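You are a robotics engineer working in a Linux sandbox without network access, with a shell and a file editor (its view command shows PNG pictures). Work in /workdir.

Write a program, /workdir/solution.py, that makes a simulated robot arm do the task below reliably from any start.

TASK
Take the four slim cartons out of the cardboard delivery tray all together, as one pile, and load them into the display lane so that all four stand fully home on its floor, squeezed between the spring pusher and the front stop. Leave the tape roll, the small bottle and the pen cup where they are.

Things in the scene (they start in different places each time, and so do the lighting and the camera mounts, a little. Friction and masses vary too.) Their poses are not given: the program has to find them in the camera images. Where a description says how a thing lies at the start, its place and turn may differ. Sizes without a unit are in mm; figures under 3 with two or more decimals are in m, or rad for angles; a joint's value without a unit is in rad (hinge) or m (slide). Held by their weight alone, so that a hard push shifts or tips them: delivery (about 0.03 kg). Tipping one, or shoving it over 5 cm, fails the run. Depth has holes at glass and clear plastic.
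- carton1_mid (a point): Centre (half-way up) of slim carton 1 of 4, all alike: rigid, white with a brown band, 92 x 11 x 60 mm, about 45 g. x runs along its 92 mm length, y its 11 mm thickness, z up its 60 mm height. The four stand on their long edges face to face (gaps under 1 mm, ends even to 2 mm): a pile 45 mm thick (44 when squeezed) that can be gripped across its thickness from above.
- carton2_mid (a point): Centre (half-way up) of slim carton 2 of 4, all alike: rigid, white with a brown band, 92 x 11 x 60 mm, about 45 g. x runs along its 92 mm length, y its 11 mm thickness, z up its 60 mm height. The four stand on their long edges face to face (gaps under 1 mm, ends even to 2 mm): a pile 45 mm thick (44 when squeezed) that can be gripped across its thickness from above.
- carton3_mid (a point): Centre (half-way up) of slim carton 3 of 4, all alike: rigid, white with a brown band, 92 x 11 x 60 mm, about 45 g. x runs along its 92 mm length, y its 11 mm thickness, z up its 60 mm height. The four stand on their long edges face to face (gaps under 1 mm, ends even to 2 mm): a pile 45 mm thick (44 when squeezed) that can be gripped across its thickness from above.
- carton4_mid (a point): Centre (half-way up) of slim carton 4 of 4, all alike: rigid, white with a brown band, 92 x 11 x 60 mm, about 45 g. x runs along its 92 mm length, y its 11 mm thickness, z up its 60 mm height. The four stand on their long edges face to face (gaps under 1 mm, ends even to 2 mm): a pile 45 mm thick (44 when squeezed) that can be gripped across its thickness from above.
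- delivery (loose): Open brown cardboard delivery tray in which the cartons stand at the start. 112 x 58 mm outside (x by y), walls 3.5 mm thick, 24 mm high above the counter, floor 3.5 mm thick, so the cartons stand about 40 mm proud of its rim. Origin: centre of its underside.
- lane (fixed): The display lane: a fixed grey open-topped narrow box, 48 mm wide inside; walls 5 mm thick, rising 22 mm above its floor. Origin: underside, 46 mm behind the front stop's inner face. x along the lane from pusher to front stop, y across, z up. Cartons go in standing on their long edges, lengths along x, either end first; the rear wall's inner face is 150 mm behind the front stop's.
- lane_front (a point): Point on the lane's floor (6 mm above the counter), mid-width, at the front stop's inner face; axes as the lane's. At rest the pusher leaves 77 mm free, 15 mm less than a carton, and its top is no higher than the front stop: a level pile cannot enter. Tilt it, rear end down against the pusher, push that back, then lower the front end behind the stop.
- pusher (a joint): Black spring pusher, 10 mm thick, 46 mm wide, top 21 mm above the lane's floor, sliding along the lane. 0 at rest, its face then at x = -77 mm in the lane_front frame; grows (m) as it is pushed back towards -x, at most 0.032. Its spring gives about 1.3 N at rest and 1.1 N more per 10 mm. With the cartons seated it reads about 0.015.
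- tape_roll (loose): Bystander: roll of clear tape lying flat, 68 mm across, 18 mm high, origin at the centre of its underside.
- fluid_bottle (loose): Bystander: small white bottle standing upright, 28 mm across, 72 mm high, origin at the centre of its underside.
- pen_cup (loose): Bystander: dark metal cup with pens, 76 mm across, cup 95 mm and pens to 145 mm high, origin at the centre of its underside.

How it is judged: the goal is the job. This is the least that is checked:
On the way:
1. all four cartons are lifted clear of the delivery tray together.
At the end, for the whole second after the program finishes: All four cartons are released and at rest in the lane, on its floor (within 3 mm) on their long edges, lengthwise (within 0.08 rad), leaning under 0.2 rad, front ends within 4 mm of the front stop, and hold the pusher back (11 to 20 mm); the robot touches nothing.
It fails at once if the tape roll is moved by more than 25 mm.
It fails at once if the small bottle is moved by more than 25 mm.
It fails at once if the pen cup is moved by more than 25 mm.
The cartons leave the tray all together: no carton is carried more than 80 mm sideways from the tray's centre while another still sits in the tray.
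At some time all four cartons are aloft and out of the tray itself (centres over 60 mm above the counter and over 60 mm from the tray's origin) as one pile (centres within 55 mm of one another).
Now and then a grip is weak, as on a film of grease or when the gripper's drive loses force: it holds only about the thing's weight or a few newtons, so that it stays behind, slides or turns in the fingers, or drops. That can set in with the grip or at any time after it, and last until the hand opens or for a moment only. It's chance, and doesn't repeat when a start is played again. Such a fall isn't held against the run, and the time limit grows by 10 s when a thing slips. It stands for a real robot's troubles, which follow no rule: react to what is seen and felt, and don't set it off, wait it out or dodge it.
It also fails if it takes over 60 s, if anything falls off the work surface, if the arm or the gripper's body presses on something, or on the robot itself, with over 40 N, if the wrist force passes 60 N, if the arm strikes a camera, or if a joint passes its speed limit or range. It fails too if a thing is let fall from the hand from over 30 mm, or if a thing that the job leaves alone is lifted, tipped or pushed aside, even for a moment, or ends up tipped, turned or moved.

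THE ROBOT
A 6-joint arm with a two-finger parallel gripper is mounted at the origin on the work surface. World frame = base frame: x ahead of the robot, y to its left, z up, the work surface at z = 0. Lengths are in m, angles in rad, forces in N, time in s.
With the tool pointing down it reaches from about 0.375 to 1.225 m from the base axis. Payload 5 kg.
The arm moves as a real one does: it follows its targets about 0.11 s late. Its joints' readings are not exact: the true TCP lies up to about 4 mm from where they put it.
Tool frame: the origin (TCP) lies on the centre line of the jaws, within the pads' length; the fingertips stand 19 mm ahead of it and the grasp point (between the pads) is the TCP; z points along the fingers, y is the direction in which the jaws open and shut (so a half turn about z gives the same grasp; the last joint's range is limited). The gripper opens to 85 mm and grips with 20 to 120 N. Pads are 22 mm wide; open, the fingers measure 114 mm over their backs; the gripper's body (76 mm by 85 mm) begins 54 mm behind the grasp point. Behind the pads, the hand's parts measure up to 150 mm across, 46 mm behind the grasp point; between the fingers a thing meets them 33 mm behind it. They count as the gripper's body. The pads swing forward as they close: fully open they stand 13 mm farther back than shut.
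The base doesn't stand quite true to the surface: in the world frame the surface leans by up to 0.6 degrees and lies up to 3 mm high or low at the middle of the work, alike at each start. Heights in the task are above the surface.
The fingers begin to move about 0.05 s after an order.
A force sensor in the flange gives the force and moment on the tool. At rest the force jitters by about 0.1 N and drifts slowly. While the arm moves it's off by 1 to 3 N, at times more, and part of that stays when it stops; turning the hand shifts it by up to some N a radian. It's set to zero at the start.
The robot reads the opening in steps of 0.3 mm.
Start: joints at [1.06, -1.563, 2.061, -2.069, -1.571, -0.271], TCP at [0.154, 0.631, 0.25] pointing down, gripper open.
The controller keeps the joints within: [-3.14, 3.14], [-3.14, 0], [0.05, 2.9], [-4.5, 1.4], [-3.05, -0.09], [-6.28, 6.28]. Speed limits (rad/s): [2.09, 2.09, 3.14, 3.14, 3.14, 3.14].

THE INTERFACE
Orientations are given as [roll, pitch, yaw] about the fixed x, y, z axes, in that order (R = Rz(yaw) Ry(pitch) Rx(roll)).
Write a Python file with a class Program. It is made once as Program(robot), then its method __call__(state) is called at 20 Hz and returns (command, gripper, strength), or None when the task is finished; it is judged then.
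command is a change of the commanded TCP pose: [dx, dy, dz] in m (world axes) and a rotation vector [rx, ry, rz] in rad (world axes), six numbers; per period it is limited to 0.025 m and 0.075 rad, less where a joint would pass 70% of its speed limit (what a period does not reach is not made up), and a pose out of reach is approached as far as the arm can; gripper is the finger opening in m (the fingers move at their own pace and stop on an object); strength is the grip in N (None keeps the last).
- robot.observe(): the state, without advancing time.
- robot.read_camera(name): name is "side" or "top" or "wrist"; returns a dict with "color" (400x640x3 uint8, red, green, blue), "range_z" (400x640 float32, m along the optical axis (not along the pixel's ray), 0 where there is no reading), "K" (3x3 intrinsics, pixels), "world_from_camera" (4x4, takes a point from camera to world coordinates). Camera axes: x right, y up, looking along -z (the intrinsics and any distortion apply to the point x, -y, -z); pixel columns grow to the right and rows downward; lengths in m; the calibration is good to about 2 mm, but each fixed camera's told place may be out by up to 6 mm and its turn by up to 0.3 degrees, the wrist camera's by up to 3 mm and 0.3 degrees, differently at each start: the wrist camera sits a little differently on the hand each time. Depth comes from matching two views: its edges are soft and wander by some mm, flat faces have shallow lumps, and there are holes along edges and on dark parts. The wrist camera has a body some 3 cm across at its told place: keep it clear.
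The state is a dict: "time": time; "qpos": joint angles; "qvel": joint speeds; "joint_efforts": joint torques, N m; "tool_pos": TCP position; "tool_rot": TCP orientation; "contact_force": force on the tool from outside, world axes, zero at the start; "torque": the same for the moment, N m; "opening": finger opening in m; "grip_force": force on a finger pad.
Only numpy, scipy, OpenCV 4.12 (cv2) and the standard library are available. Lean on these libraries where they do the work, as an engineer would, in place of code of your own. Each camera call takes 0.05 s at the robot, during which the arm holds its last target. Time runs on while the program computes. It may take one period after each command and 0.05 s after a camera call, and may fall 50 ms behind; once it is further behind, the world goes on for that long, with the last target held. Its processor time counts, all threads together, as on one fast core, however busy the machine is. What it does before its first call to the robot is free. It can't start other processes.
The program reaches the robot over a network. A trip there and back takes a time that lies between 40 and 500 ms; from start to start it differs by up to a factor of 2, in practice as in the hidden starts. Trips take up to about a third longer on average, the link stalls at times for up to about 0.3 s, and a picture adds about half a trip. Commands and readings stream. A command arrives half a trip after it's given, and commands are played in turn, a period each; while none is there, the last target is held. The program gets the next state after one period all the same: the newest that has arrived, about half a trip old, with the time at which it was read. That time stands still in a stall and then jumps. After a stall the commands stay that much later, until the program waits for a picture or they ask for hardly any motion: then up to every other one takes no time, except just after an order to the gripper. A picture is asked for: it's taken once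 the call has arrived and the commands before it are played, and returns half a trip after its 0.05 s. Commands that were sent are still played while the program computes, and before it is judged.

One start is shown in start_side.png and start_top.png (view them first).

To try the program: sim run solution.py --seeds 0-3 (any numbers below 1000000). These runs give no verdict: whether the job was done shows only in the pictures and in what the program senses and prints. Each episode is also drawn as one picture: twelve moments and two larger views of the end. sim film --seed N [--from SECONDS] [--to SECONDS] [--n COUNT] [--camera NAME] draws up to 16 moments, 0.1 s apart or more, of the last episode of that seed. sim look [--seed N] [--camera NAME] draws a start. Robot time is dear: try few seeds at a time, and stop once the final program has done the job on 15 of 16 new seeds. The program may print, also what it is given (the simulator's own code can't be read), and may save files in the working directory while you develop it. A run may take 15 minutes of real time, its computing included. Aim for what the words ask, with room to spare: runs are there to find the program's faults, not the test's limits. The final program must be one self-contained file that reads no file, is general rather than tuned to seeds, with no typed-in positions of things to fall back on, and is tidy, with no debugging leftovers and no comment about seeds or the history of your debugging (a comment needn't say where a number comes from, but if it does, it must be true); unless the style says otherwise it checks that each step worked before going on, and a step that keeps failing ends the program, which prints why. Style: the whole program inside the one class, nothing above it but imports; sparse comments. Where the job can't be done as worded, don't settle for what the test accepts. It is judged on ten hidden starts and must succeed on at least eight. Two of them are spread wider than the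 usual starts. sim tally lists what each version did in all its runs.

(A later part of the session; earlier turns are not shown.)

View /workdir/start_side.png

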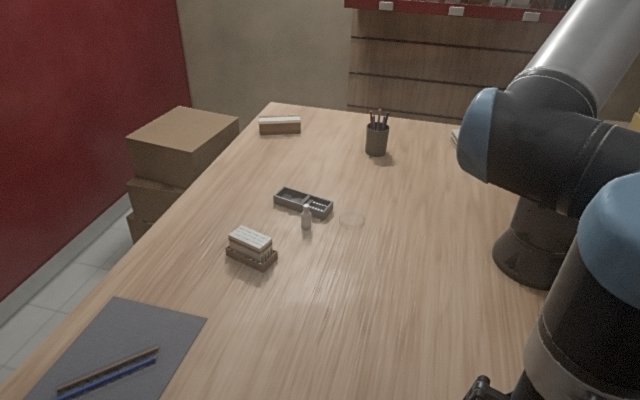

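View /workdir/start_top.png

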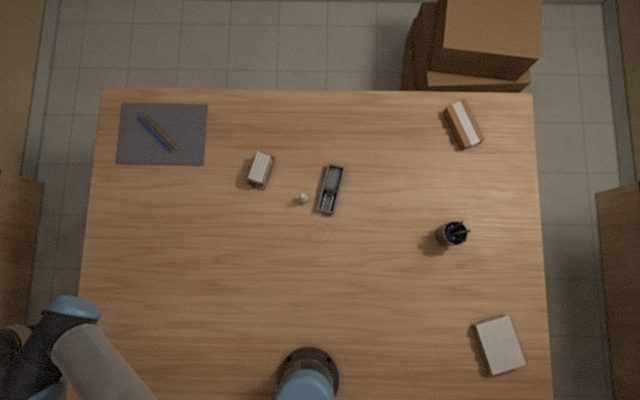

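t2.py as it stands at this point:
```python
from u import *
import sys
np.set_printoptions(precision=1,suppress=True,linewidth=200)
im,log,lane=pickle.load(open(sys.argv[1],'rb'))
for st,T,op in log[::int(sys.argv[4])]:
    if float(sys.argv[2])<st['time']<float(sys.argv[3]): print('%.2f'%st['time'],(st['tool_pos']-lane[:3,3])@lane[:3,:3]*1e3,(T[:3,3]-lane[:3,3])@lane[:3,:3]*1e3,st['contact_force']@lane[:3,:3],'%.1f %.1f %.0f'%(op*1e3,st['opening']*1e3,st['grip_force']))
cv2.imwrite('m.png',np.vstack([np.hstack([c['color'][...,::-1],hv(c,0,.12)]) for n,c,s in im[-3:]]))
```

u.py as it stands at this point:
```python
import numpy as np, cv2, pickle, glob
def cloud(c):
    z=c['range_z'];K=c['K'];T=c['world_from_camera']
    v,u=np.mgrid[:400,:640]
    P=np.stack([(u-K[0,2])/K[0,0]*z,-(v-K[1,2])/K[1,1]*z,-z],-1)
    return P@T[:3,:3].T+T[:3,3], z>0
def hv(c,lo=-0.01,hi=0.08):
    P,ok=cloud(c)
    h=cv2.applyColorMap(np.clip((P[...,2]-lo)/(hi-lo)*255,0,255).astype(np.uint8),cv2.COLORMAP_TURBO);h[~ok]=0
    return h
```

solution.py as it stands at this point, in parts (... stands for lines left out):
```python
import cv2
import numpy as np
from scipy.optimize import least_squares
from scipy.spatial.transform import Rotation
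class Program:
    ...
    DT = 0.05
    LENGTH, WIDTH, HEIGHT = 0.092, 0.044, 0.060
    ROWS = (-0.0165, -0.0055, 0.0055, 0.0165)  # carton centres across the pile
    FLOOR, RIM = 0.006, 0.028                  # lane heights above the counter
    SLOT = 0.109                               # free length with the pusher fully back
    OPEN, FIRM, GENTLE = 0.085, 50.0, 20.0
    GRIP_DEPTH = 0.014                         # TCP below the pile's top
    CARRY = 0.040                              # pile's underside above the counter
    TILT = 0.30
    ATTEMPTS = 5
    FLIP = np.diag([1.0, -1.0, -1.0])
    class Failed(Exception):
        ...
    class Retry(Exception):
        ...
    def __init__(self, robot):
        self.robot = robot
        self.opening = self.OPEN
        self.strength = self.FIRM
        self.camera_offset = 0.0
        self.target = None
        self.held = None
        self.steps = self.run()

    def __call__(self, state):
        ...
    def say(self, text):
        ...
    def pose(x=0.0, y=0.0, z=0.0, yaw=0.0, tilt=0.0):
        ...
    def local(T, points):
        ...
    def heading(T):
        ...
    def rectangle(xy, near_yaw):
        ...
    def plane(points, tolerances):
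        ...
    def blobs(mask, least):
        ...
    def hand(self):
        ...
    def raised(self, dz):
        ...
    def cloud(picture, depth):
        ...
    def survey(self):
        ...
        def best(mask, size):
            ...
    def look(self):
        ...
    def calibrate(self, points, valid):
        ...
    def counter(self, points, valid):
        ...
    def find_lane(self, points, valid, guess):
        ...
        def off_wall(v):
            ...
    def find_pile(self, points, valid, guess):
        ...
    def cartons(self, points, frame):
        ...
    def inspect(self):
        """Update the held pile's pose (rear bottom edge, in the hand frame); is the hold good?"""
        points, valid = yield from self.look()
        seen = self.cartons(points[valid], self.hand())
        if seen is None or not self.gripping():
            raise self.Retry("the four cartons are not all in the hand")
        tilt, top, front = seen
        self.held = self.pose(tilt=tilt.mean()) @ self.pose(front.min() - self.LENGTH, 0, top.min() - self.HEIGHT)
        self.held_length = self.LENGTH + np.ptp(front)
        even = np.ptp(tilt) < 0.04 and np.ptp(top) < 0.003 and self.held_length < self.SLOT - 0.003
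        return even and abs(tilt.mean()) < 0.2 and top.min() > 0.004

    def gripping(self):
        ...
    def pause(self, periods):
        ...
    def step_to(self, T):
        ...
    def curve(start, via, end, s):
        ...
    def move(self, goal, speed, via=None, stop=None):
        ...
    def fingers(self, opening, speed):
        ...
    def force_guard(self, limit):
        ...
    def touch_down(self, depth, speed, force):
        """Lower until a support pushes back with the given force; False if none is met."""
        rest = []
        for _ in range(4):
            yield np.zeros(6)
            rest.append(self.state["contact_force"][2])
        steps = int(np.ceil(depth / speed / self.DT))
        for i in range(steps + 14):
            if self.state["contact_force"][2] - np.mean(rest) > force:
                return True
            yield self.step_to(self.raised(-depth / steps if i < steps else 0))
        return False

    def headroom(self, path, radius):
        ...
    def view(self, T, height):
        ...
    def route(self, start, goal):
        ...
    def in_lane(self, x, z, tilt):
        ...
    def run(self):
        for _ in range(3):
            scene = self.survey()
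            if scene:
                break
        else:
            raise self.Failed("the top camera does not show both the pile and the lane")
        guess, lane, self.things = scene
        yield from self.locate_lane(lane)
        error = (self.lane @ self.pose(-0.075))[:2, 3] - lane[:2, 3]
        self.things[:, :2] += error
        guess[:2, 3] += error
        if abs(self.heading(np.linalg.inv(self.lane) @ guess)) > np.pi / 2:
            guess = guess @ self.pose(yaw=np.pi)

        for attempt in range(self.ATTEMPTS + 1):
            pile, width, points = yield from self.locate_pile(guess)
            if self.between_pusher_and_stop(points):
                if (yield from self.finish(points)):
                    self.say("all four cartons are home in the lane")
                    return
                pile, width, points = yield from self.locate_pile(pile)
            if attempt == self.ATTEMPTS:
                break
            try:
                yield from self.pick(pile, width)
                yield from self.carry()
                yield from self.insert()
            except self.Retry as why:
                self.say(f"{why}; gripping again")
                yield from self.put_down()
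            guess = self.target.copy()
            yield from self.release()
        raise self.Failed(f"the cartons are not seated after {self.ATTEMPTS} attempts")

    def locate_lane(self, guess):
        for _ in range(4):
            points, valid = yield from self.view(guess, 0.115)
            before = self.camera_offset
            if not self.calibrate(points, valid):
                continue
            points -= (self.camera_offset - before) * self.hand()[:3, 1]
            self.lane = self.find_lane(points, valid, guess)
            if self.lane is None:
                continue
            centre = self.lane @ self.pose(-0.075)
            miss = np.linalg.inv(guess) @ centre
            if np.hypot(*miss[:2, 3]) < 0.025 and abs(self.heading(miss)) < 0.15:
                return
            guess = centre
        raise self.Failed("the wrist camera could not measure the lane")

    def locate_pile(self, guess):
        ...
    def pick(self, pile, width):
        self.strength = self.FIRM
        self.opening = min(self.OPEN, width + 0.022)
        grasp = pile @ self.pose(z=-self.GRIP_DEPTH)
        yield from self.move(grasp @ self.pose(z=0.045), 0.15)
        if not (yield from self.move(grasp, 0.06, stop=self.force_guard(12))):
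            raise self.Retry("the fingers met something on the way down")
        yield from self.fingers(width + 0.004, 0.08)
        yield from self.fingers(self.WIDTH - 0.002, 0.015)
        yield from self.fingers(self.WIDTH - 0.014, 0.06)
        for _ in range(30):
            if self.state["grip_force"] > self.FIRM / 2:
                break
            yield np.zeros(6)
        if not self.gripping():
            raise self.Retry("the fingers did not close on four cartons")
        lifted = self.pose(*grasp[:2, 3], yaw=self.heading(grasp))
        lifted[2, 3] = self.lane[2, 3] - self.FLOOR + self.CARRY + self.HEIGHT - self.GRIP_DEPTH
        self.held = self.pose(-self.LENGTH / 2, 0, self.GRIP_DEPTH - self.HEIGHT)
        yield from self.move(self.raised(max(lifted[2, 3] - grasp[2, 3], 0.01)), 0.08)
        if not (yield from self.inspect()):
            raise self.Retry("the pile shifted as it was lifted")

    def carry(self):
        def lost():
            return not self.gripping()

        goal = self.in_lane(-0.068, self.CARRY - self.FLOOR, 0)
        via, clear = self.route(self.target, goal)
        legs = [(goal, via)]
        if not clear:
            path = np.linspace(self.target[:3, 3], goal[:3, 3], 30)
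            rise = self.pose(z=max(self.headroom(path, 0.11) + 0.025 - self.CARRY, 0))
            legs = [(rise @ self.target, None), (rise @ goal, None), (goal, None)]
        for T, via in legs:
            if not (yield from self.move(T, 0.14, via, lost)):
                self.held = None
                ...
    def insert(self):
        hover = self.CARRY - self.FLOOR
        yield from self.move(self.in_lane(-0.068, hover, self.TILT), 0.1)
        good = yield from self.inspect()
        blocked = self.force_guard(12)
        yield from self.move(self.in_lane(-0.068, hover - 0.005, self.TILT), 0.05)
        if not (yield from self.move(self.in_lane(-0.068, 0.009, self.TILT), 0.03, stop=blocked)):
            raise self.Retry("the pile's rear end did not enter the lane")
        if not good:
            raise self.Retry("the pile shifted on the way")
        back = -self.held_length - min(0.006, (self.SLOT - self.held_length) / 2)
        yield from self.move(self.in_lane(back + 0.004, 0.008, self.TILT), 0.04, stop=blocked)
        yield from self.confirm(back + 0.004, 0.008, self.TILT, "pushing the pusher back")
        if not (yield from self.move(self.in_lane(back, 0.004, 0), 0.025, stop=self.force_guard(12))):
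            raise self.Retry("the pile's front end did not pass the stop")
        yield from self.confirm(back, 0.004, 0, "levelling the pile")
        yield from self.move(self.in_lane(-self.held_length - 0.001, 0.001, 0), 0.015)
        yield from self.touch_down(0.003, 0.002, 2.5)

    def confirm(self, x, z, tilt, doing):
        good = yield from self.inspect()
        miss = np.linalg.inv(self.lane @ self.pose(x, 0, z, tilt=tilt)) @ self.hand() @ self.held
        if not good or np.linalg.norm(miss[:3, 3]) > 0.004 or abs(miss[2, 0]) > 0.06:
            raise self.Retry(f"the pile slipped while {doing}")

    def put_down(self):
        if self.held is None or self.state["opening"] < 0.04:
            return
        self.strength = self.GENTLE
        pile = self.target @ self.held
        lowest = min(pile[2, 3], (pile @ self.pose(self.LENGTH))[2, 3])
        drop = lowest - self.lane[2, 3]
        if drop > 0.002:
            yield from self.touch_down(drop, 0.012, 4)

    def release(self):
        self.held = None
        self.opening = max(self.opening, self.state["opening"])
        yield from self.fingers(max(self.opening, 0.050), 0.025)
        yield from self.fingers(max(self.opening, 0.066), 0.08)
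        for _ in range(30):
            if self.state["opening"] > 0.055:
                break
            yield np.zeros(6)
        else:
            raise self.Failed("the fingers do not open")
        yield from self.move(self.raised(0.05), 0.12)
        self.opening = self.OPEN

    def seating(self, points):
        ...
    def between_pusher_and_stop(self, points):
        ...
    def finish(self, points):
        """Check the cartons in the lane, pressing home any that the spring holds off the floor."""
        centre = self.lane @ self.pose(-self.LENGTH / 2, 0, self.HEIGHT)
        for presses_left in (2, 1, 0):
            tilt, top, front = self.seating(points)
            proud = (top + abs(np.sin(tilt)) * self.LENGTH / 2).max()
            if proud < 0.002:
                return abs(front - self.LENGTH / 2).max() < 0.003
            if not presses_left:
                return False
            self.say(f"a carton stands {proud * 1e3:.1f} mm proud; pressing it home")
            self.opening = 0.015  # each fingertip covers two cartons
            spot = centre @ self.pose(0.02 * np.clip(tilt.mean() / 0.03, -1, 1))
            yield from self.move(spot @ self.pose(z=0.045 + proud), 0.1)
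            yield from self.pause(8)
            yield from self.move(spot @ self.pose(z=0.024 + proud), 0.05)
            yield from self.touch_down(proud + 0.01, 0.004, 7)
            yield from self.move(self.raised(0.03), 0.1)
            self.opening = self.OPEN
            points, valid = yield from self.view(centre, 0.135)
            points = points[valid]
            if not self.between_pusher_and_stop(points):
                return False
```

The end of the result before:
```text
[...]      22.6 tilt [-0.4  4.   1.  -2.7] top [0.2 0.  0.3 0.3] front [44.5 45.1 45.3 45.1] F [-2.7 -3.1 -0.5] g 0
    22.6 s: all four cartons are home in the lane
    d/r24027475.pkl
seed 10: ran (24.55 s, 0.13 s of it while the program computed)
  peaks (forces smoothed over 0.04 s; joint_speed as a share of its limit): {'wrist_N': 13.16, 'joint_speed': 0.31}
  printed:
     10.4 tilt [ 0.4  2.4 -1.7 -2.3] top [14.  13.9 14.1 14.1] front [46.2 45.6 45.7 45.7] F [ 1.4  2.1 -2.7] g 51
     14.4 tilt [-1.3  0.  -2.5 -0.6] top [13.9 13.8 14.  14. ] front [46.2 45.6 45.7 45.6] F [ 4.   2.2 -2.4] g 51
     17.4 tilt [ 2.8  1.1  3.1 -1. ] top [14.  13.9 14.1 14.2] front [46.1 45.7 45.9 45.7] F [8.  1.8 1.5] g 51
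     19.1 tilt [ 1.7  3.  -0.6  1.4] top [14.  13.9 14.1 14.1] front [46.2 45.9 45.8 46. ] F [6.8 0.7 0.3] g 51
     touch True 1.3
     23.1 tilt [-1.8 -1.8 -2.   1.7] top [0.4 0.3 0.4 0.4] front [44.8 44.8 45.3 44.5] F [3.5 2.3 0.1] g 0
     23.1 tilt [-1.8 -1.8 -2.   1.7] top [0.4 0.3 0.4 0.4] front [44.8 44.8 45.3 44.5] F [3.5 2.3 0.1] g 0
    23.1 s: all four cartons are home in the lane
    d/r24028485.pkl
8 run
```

```bash
cd /workdir; python3 t2.py d/r24011878.pkl 19.4 21.3 1; python3 t2.py d/r24027328.pkl 20.3 21.6 1;  python3 - <<'E'
from u import *
for f in sorted(glob.glob('d/r240*.pkl')):
    try: im,log,lane=pickle.load(open(f,'rb'))
    except Exception as e: print(f,e); continue
    F=np.array([s['contact_force'] for s,_,_ in log]);t=[s['time'] for s,_,_ in log]
    i=F[:,2].argmax();print(f,t[i],F[i].round(1), 'maxgap',np.diff(t).max().round(2))
E
```

```text
19.53 [-52.2  -0.1  49.9] [-52.5  -0.   49.5] [2.9 7.2 0.5] 30.0 43.2 51
19.59 [-52.2  -0.1  49.9] [-52.2  -0.   49.4] [3.2 7.6 0. ] 30.0 43.2 51
19.64 [-52.2  -0.1  49.9] [-51.8   0.   49.1] [ 3.   7.2 -0.2] 30.0 43.2 51
19.68 [-52.2  -0.1  49.8] [-51.3   0.   48.8] [2.9 7.  0.4] 30.0 43.2 51
19.73 [-52.1  -0.1  49.8] [-50.7   0.   48.5] [2.7 7.3 0.2] 30.0 43.2 51
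19.78 [-52.   -0.1  49.7] [-50.    0.   48.1] [2.4 7.6 0.2] 30.0 43.2 51
19.84 [-51.7  -0.1  49.5] [-49.4  -0.   47.7] [2.7 7.4 0.1] 30.0 43.2 51
19.89 [-51.3  -0.1  49.3] [-48.8   0.   47.4] [2.5 7.6 0.5] 30.0 43.2 51
19.94 [-50.8  -0.1  49. ] [-48.2   0.   47. ] [2.6 7.9 0.1] 30.0 43.2 51
19.99 [-50.2  -0.1  48.6] [-47.8  -0.   46.8] [2.8 7.4 0.2] 30.0 43.2 51
20.02 [-49.9  -0.1  48.5] [-47.6   0.   46.7] [ 2.7  7.6 -0.4] 30.0 43.2 51
20.09 [-49.   -0.1  47.9] [-47.5   0.   46.6] [ 2.4  7.2 -0.2] 30.0 43.2 51
20.13 [-48.5  -0.1  47.6] [-47.5  -0.   46.6] [ 2.4  7.9 -0.3] 30.0 43.2 51
20.18 [-48.   -0.1  47.3] [-47.5  -0.   46.6] [2.5 7.6 0.3] 30.0 43.2 51
20.24 [-47.6  -0.1  47.1] [-47.5  -0.   46.6] [ 2.   7.6 -0.5] 30.0 43.2 51
20.28 [-47.4  -0.1  46.9] [-47.5  -0.   46.6] [1.7 7.6 1.9] 30.0 43.2 51
20.34 [-47.2  -0.1  46.9] [-47.5  -0.   46.6] [0.7 7.4 2.9] 30.0 43.2 52
20.38 [-47.2  -0.1  46.9] [-47.5   0.   46.5] [0.9 7.8 2.9] 30.0 43.2 52
20.44 [-47.1  -0.1  46.9] [-47.5   0.   46.4] [0.5 8.  3.4] 30.0 43.2 52
20.49 [-47.1  -0.1  46.9] [-47.5   0.   46.3] [0.4 7.7 3.3] 30.0 43.2 52
20.53 [-47.1  -0.1  46.9] [-47.5   0.   46.2] [0.8 7.5 3.2] 30.0 43.2 52
20.59 [-47.1  -0.1  46.8] [-47.5   0.   46.2] [0.6 7.6 4.4] 44.4 43.2 52
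20.63 [-47.1  -0.1  46.8] [-47.5   0.   46.2] [-0.2  7.6  5.6] 45.5 43.2 52
20.67 [-47.1  -0.1  46.8] [-47.5   0.   46.2] [-0.1  8.   6.4] 46.6 43.2 52
20.74 [-47.   -0.1  46.7] [-47.5   0.   46.2] [0.4 7.7 3.9] 47.7 43.8 21
20.78 [-47.2  -0.   46.5] [-47.5   0.   46.2] [-0.9  7.7 -0. ] 48.9 44.3 0
20.83 [-47.4  -0.   46.3] [-47.5   0.   46.2] [-0.7  7.5  0.4] 50.0 45.4 0
20.89 [-47.5   0.   46.2] [-47.5   0.   46.2] [-0.5  7.7  0.4] 53.2 47.1 0
20.93 [-47.5   0.   46.2] [-47.5   0.   46.2] [-0.5  7.4  0.5] 56.4 47.6 0
20.98 [-47.5   0.   46.2] [-47.5   0.   46.2] [-0.6  7.7  0.8] 59.6 49.0 0
21.04 [-47.5   0.   46.2] [-47.5   0.   46.2] [-0.9  7.7  0.8] 62.8 50.6 0
21.09 [-47.5  -0.   46.2] [-47.5   0.   46.2] [-0.5  7.5  0.2] 66.0 53.6 0
21.14 [-47.5   0.   46.2] [-47.5   0.   46.3] [-0.6  7.5  0.7] 66.0 56.8 0
21.19 [-47.5   0.   46.2] [-47.5  -0.   47. ] [-1.1  7.7  0.6] 66.0 60.1 0
21.23 [-47.5   0.   46.2] [-47.5  -0.   48.6] [-0.8  7.8  0.7] 66.0 62.6 0
21.28 [-47.5   0.   46.2] [-47.5  -0.   51.3] [-0.9  7.9  0.2] 66.0 65.8 0
20.33 [-47.5  -0.1  47.2] [-47.7   0.   46.6] [ 0.7  8.3 -0.3] 30.0 43.0 51
20.39 [-47.5  -0.1  47.1] [-47.7   0.   46.5] [ 0.5  8.5 -0.5] 30.0 43.0 51
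20.44 [-47.5  -0.1  47. ] [-47.7   0.   46.4] [ 0.2  9.1 -0.7] 30.0 43.0 51
20.50 [-47.5  -0.1  46.9] [-47.7   0.   46.3] [ 0.8  8.7 -0.4] 30.0 43.0 51
20.52 [-47.5  -0.1  46.9] [-47.7   0.   46.2] [ 0.6  8.5 -0.5] 30.0 43.0 51
20.52 [-47.5  -0.1  46.9] [-47.7   0.   46.1] [ 0.6  8.5 -0.5] 30.0 43.0 51
20.52 [-47.5  -0.1  46.9] [-47.7   0.   46. ] [ 0.6  8.5 -0.5] 30.0 43.0 51
20.52 [-47.5  -0.1  46.9] [-47.7   0.   45.9] [ 0.6  8.5 -0.5] 30.0 43.0 51
20.74 [-47.5  -0.1  46.6] [-47.7   0.   45.8] [ 0.6  9.2 -0.7] 30.0 43.0 51
20.79 [-47.5  -0.1  46.5] [-47.7   0.   45.7] [ 0.8  8.5 -0.9] 30.0 43.0 51
20.85 [-47.5  -0.1  46.5] [-47.7   0.   45.6] [ 0.8  8.8 -0.2] 30.0 43.0 51
20.88 [-47.5  -0.1  46.5] [-47.7   0.   45.5] [ 0.9  8.7 -0.2] 30.0 43.0 51
20.93 [-47.5  -0.1  46.3] [-47.7   0.   45.4] [ 1.2  9.1 -0.5] 30.0 43.0 51
20.99 [-47.5  -0.1  46.2] [-47.7   0.   45.4] [-5.3 13.  15. ] 44.1 43.0 53
21.04 [-47.5  -0.2  46.1] [-47.7   0.   45.4] [-7.6 14.9 21.1] 45.3 43.0 54
21.08 [-47.4  -0.2  46.1] [-47.7   0.   45.4] [-8.7 15.9 24.5] 46.5 43.0 54
21.14 [-47.4  -0.3  46.1] [-47.7   0.   45.4] [1.  9.3 4.1] 47.7 43.5 27
21.19 [-47.5  -0.2  45.8] [-47.7   0.   45.4] [-2.1  8.3  0.4] 48.8 44.6 0
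21.24 [-47.6  -0.1  45.6] [-47.7   0.   45.4] [-1.8  8.7  0.4] 50.0 45.7 0
21.29 [-47.7  -0.   45.5] [-47.7   0.   45.4] [-1.8  8.6  0.4] 53.2 47.1 0
21.32 [-47.7   0.   45.4] [-47.7   0.   45.4] [-2.2  8.5  0.1] 56.4 47.6 0
21.39 [-47.7   0.   45.4] [-47.7   0.   45.4] [-1.8  8.6  0.2] 59.6 49.2 0
21.43 [-47.7   0.   45.4] [-47.7   0.   45.4] [-1.8  8.5  0.4] 62.8 50.0 0
21.50 [-47.7   0.   45.4] [-47.7   0.   45.4] [-2.2  8.8  0.2] 66.0 53.6 0
21.53 [-47.7   0.   45.4] [-47.7   0.   45.6] [-2.1  8.6  0. ] 66.0 56.0 0
21.59 [-47.7   0.   45.4] [-47.7   0.   46.2] [-1.9  8.6  0.1] 66.0 59.3 0
d/r24011866.pkl 22.3917 [-4.9 -1.5 24.4] maxgap 0.44
d/r24011873.pkl 20.7083 [-5.4 -5.2 18. ] maxgap 0.29
d/r24011878.pkl 8.75 [0.8 9.5 7.6] maxgap 0.49
d/r24027328.pkl 21.0833 [-11.7  14.   24.4] maxgap 0.38
d/r24027363.pkl 20.2917 [-7.2 -7.2 16.6] maxgap 0.36
d/r24027475.pkl 20.2833 [-5.6 -4.1 11.5] maxgap 0.32
d/r24028485.pkl 8.975 [-4.6  0.7 16.3] maxgap 0.33
```

```bash
cd /workdir; python3 - <<'E'
s=open('solution.py').read()
def rep(a,b):
    global s
    assert s.count(a)==1,a
    s=s.replace(a,b)
rep('''        seen = self.cartons(points[valid], self.hand())
        if seen is None or not self.gripping():
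            raise self.Retry("the four cartons are not all in the hand")
''','''        if not self.gripping():
            raise self.Retry("the pile is not in the hand")
        seen = self.cartons(points[valid], self.hand())
        if seen is None:
            return False
''')
rep('''                self.say(f"{why}; gripping again")
                yield from self.put_down()
''','''                self.say(f"{why}; gripping again")
''')
rep('''        if not (yield from self.inspect()):
            raise self.Retry("the pile shifted as it was lifted")
''','''        if not (yield from self.inspect()):
            yield from self.put_back(grasp @ self.pose(-self.LENGTH / 2, 0, self.GRIP_DEPTH - self.HEIGHT))
            raise self.Retry("the pile shifted as it was lifted")
''')
a=s.index("    def put_down");b=s.index("    def release")
s=s[:a]+'''    def put_back(self, rest):
        """Lower the pile until its lowest edge is just above where it stood."""
        def lowest(T):
            return min(T[2, 3], (T @ self.pose(self.LENGTH))[2, 3])

        self.strength = self.GENTLE
        drop = lowest(self.target @ self.held) - lowest(rest) - 0.002
        if drop > 0:
            yield from self.move(self.raised(-drop), 0.025, stop=self.force_guard(8))

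'''+s[b:]
rep('''        yield from self.touch_down(0.003, 0.002, 2.5)
''','''        self.strength = self.GENTLE
        yield from self.touch_down(0.0025, 0.0012, 2.5)
''')
rep("        self.held = None\n        self.opening = max","        self.opening = max")
rep("                self.held = None\n","")
rep("touch_down(proud + 0.01, 0.004, 7)","touch_down(proud + 0.008, 0.0025, 6)")
rep("_ in range(4):\n            yield np.zeros(6)\n            rest","_ in range(6):\n            yield np.zeros(6)\n            rest")
rep("np.mean(rest)","np.median(rest)")
open('solution.py','w').write(s)
E
cat > mkf.sh <<'E'
# stage delay dur
cat <<X
Hooked = Program
class Program(Hooked):
    t0=None
    def $1(s,*a):
        if s.t0 is None: s.t0=len(s.log)
        return (yield from Hooked.$1(s,*a))
    def __call__(s,st):
        r=Hooked.__call__(s,st)
        if r is not None and s.t0 is not None and $2*20<=len(s.log)-s.t0<($2+$3)*20 and r[1]<0.044:
            print(' loose',st['time']) if len(s.log)-s.t0<$2*20+1 else 0
            return r[0],0.0441,r[2]
        return r
X
E
cat > f.sh <<'E'
sh mkf.sh $2 $3 $4 > f_$1.py; cat solution.py hook.py f_$1.py > dev_$1.py; sim run dev_$1.py --seeds $1 | cut -c1-170
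E
sh f.sh 11 carry 1.3 0.4; sh f.sh 12 carry 1.5 0.4; sh f.sh 13 insert 0.6 0.5;  sh f.sh 14 insert 2.9 1.0
```

```text
seed 11: ran (23.2 s, 0.06 s of it while the program computed)
  peaks (forces smoothed over 0.04 s; joint_speed as a share of its limit): {'wrist_N': 6.98, 'joint_speed': 0.43}
  printed:
     11.4 tilt [-2.2  1.1 -3.3 -4.4] top [14.3 14.2 14.2 14.2] front [46.7 46.  46.8 46.1] F [-1.9  3.7 -1.9] g 51
     loose 12.7
    13.6 s: the pile slipped out on the way; gripping again
    21.9 s: giving up: the four cartons do not stand together as a pile that can be gripped
    d/r24088065.pkl
seed 11 drawn, picture: /workdir/pics/film_22_11.png
1 run
seed 12: ran (22.1 s, 0.05 s of it while the program computed)
  peaks (forces smoothed over 0.04 s; joint_speed as a share of its limit): {'wrist_N': 43.74, 'joint_speed': 0.29}
  printed:
     9.6 tilt [-0.5 -0.4  1.2 -4.7] top [13.5 13.5 13.7 13.7] front [46.  45.  46.2 46.4] F [ 1.3  2.4 -1.9] g 51
     loose 11.025
    12.2 s: the pile slipped out on the way; gripping again
    20.7 s: giving up: the four cartons do not stand together as a pile that can be gripped
    d/r24104787.pkl
seed 12 drawn, picture: /workdir/pics/film_23_12.png
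1 run
seed 13: ran (35.63 s, 0.17 s of it while the program computed)
  peaks (forces smoothed over 0.04 s; joint_speed as a share of its limit): {'wrist_N': 10.07, 'joint_speed': 0.37}
  printed:
     9.5 tilt [ 0.6 -0.5  1.1 -3.5] top [14.2 14.  14.2 14.3] front [46.5 45.2 44.8 45.8] F [ 5.4  3.4 -2.7] g 51
     loose 13.5083
     14.4 tilt [ 3.7 -0.   4.2  4.5] top [-17.4 -17.4 -17.2 -17.2] front [31.9 32.3 31.7 32.2] F [ 3.7  3.4 -1. ] g 0
    16.6 s: the pile shifted on the way; gripping again
     19.7 tilt [309.6 312.2 303.9 304.9] top [10.5 10.5 10.7 10.7] front [50.7 50.6 50.4 50.6] F [5.2 3.7 0.5] g 0
     23.5 tilt [ 1.2 -0.7 -1.4 -0.5] top [13.5 13.4 13.5 13.5] front [45.8 45.5 45.7 45.5] F [ 2.9  3.9 -2.1] g 51
     25.4 tilt [ 0.7 -0.9 -2.8 -5.2] top [13.4 13.4 13.4 13.4] front [45.7 45.4 45.5 45.5] F [ 3.   3.9 -2.4] g 51
     28.5 tilt [ 3.1 -0.9  0.9 -4.4] top [13.5 13.4 13.5 13.4] front [45.8 45.5 45.7 45.4] F [6.6 2.1 0.2] g 51
     30.2 tilt [ 1.6 -0.9 -0.1 -3.6] top [13.5 13.4 13.5 13.4] front [45.6 45.4 45.9 45.4] F [8.6 3.4 0.1] g 51
     touch True 0.7
     34.2 tilt [ 1.  -3.   0.8 -1.2] top [0.5 0.4 0.5 0.6] front [44.6 45.  45.1 44.6] F [5.3 3.5 0.1] g 0
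     34.2 tilt [ 1.  -3.   0.8 -1.2] top [0.5 0.4 0.5 0.6] front [44.6 45.  45.1 44.6] F [5.3 3.5 0.1] g 0
    34.2 s: all four cartons are home in the lane
    d/r24122671.pkl
seed 13 drawn, picture: /workdir/pics/film_24_13.png
1 run
seed 14: ran (36.63 s, 0.13 s of it while the program computed)
  peaks (forces smoothed over 0.04 s; joint_speed as a share of its limit): {'wrist_N': 6.82, 'joint_speed': 0.39}
  printed:
     9.4 tilt [ 1.4  1.1  0.5 -6.4] top [14.  13.9 14.1 14.2] front [45.5 45.7 45.8 46.2] F [-0.3  1.  -2.4] g 51
     14.9 tilt [ 0.9 -0.3 -0.5 -5.5] top [14.  14.  14.1 14.2] front [45.4 45.7 45.8 46. ] F [ 0.4  0.7 -2.1] g 51
     loose 16.775
     17.9 tilt [ 6.3 17.3 14.8 13.2] top [-1.2 -1.7 -1.5 -1.4] front [66.1 67.7 67.7 67.2] F [ 0.1  1.  -0.4] g 0
    17.9 s: the pile slipped while pushing the pusher back; gripping again
     20.8 tilt [307.6 310.2 318.1 315.6] top [10.3 10.  10.1 10.2] front [51.  52.3 52.4 52.2] F [-0.   1.3  0.1] g 0
     24.4 tilt [-6.4  1.7  2.6 -3. ] top [13.4 13.  13.2 13.3] front [44.6 46.5 46.2 46. ] F [-0.1  1.  -2.9] g 51
     26.2 tilt [-9.1 -0.1  1.6 -8.1] top [13.3 13.  13.1 13.3] front [44.5 46.3 46.1 45.8] F [ 0.7  0.9 -2.7] g 51
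     29.3 tilt [-5.   6.8  3.5 -3. ] top [13.4 13.  13.3 13.4] front [44.5 46.2 46.2 45.9] F [4.4 1.9 0. ] g 51
     31.1 tilt [-4.1  2.2  4.1 -4.1] top [13.4 13.  13.2 13.3] front [44.4 46.1 46.4 46.1] F [3.2 1.5 0.6] g 51
     touch True 0.8
     35.2 tilt [-2.6 -2.6  5.2  0.7] top [1.3 0.4 0.5 0.7] front [44.3 44.6 44.6 45. ] F [-0.1  0.9 -0.3] g 0
     35.2 tilt [-2.6 -2.6  5.2  0.7] top [1.3 0.4 0.5 0.7] front [44.3 44.6 44.6 45. ] F [-0.1  0.9 -0.3] g 0
    35.2 s: all four cartons are home in the lane
    d/r24149298.pkl
seed 14 drawn, picture: /workdir/pics/film_25_14.png
1 run
```

```bash
cd /workdir; sim film --seed 11 --from 12.5 --to 14 --n 12 --camera wrist; sim film --seed 12 --from 10.9 --to 12.5 --n 12 --camera wrist;  python3 t2.py d/r24088065.pkl 12.6 14 1;python3 t2.py d/r24104787.pkl 11 12.8 1
```

View /workdir/pics/film_22_11.png

View /workdir/pics/film_23_12.png

```text
picture: /workdir/pics/part_0_11.png
picture: /workdir/pics/part_1_12.png
12.65 [-45.1 465.9  81.8] [-49.2 433.3  81.8] [-4.4  3.7 -1.7] 30.0 43.2 51
12.70 [-46.  459.   81.8] [-50.  426.4  81.8] [-2.9  2.8 -2.1] 30.0 43.2 51
12.75 [-46.8 452.2  81.8] [-50.8 419.5  81.7] [-3.5  3.4 -1.8] 30.0 43.2 51
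12.81 [-47.9 444.1  81.7] [-51.6 412.6  81.7] [-3.1  3.4 -0.9] 30.0 43.2 51
12.86 [-48.7 437.2  81.7] [-52.4 405.7  81.7] [-3.7  3.9 -1.1] 30.0 44.1 4
12.90 [-49.4 431.5  81.7] [-53.2 398.8  81.7] [-3.8  2.6  0.5] 30.0 44.1 0
12.96 [-50.3 423.5  81.8] [-53.9 391.8  81.6] [-3.1  3.4  0.6] 30.0 44.1 0
13.00 [-50.9 417.7  81.7] [-54.6 385.   81.6] [-4.2  2.3  1. ] 30.0 44.1 0
13.04 [-51.6 412.   81.7] [-55.3 378.   81.6] [-2.8  2.5  0.6] 30.0 44.1 0
13.10 [-52.5 403.9  81.7] [-56.  371.1  81.5] [-3.5  2.   1.2] 30.0 44.1 0
13.11 [-52.6 402.8  81.7] [-56.7 364.2  81.5] [-4.1  2.3  1.3] 30.0 44.1 0
13.11 [-52.6 402.8  81.7] [-57.3 357.3  81.5] [-4.1  2.3  1.3] 30.0 44.1 0
13.26 [-54.7 383.3  81.6] [-57.9 350.4  81.5] [-4.   1.2  0.8] 30.0 44.1 0
13.30 [-55.  380.3  81.6] [-58.5 343.5  81.4] [-3.7  3.5  0.4] 30.0 44.1 0
13.32 [-55.1 379.1  81.6] [-59.1 336.5  81.4] [-3.3  4.3 -0.2] 30.0 42.7 0
13.40 [-56.  370.6  81.6] [-59.1 336.5  81.4] [-3.3  4.4 -0.3] 30.0 31.3 0
13.45 [-56.5 364.3  81.5] [-59.1 336.5  81.4] [-3.2  4.7 -0.3] 30.0 29.9 0
13.48 [-56.9 359.9  81.5] [-59.1 336.5  81.4] [-3.3  2.   0.1] 30.0 29.9 0
13.55 [-57.8 350.9  81.5] [-59.1 336.5  81.4] [-4.   2.3  0.9] 30.0 29.9 0
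13.60 [-58.4 344.3  81.4] [-59.1 336.5  81.4] [-4.8  1.2  0.2] 31.2 29.9 0
13.65 [-58.7 340.   81.4] [-59.1 336.5  81.4] [-3.2  1.7  0. ] 32.4 29.9 0
13.70 [-59.  337.9  81.4] [-59.1 336.5  81.4] [-3.8  2.5  0.1] 33.5 29.9 0
13.75 [-59.  337.1  81.4] [-59.1 336.5  81.4] [-3.4  2.8  0.1] 34.7 29.9 0
13.80 [-59.  336.7  81.4] [-59.1 336.5  81.4] [-3.6  3.5 -0.1] 35.9 29.9 0
13.85 [-59.1 336.6  81.4] [-59.1 336.5  81.4] [-3.2  3.5 -0.4] 37.1 31.0 0
13.90 [-59.1 336.5  81.4] [-59.1 336.5  81.4] [-3.3  3.4 -0.1] 38.2 32.4 0
13.95 [-59.1 336.5  81.4] [-59.1 336.5  81.4] [-3.5  3.7 -0.3] 39.4 33.5 0
13.99 [-59.1 336.5  81.4] [-59.1 336.5  81.4] [-3.2  3.5 -0.1] 40.6 34.5 0
11.03 [ -10.3 -168.7   79.6] [ -17.1 -128.6   79.9] [ 1.5  2.4 -1.6] 30.0 43.0 51
11.07 [ -11.7 -162.2   79.6] [ -17.9 -121.7   79.9] [ 1.3  3.3 -1.7] 30.0 43.0 51
11.13 [ -13.2 -154.3   79.6] [ -18.6 -114.8   80. ] [ 1.7  2.4 -1.1] 30.0 43.0 51
11.18 [ -14.4 -147.5   79.7] [ -19.2 -107.8   80. ] [ 1.4  1.1 -3. ] 30.0 43.0 51
11.22 [ -15.1 -143.    79.7] [ -19.8 -100.9   80. ] [ 1.   1.9 -2.1] 30.0 43.0 51
11.28 [ -16.4 -133.8   79.8] [-20.2 -94.   80.1] [-0.   2.8 -1.1] 30.0 44.1 0
11.31 [ -16.8 -130.3   79.8] [-20.6 -87.   80.1] [-0.2  3.2 -0.9] 30.0 44.1 0
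11.38 [ -17.9 -120.    79.9] [-21.  -80.   80.1] [-0.9  3.7 -2.4] 30.0 44.1 2
11.43 [ -18.5 -114.2   79.9] [-21.2 -73.1  80.2] [-0.1  2.6 -1. ] 30.0 44.1 3
11.48 [ -19.3 -106.1   79.9] [-21.5 -66.1  80.2] [-0.3  1.8 -1.4] 30.0 44.1 4
11.53 [-19.9 -99.2  79.9] [-21.6 -59.2  80.2] [ 1.2  2.3 -1.1] 30.0 44.1 2
11.58 [-20.3 -92.3  80. ] [-21.7 -52.2  80.3] [ 0.   2.7 -0.4] 30.0 44.1 3
11.62 [-20.7 -86.5  80. ] [-21.8 -45.2  80.3] [ 1.3  2.6 -2.3] 30.0 43.5 8
11.68 [-21.  -79.5  80. ] [-21.8 -38.3  80.3] [ 0.6  3.3 -1.6] 30.0 41.3 55
11.73 [-21.3 -71.4  80.1] [-21.7 -31.3  80.4] [-0.1  3.2 -1.3] 30.0 41.3 56
11.78 [-21.5 -65.6  80.1] [-21.6 -24.5  80.4] [ 0.1  2.3 -2.3] 30.0 41.3 56
11.83 [-21.6 -57.5  80.1] [-21.5 -18.   80.4] [ 0.1  1.5 -1.7] 30.0 41.3 56
11.88 [-21.7 -51.7  80.2] [-21.4 -12.2  80.5] [ 0.8  2.9 -2.7] 30.0 41.3 56
11.93 [-21.5 -44.7  80.3] [-21.2  -7.5  80.5] [ -0.3 -47.   22.2] 30.0 41.3 64
11.96 [-20.9 -42.   80.7] [-21.1  -4.   80.5] [  0.1 -39.2  20.3] 30.0 41.3 56
12.03 [-21.  -31.4  80.8] [-21.1  -4.   80.5] [0.9 2.  0.7] 30.0 32.4 0
12.08 [-21.3 -23.3  80.5] [-21.1  -4.   80.5] [ 0.2  2.2 -0.6] 30.0 29.9 0
12.13 [-21.3 -17.1  80.5] [-21.1  -4.   80.5] [1.2 3.5 0.9] 30.0 29.9 0
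12.18 [-21.2 -11.8  80.5] [-21.1  -4.   80.5] [ 0.3  2.7 -0.1] 30.0 29.9 0
12.23 [-21.1  -7.8  80.5] [-21.1  -4.   80.5] [-0.2  3.2 -0.3] 31.2 29.9 0
12.28 [-21.1  -5.6  80.5] [-21.1  -4.   80.5] [0.6 3.1 0.4] 32.4 29.9 0
12.32 [-21.1  -4.8  80.5] [-21.1  -4.   80.5] [1.  2.9 0.1] 33.5 29.9 0
12.38 [-21.1  -4.3  80.5] [-21.1  -4.   80.5] [ 0.4  2.4 -0.3] 34.7 29.9 0
12.43 [-21.1  -4.1  80.5] [-21.1  -4.   80.5] [0.3 2.  0.2] 35.9 30.7 0
12.48 [-21.1  -4.1  80.5] [-21.1  -4.   80.5] [0.3 2.6 0.1] 37.1 32.1 0
12.53 [-21.1  -4.   80.5] [-21.1  -4.   80.5] [0.6 2.6 0. ] 38.2 32.9 0
12.58 [-21.1  -4.   80.5] [-21.1  -4.   80.5] [0.4 2.6 0. ] 39.4 34.3 0
12.63 [-21.1  -4.   80.5] [-21.1  -4.   80.5] [0.4 2.3 0.1] 40.6 35.6 0
12.68 [-21.1  -4.   80.5] [-21.1  -4.   80.5] [ 0.4  2.7 -0.3] 41.8 36.4 0
12.73 [-21.1  -4.   80.5] [-21.1  -4.   80.5] [0.5 2.5 0.1] 42.9 37.8 0
12.78 [-21.1  -4.   80.5] [-21.1  -4.   80.5] [ 0.2  2.9 -0. ] 44.1 38.9 0
```

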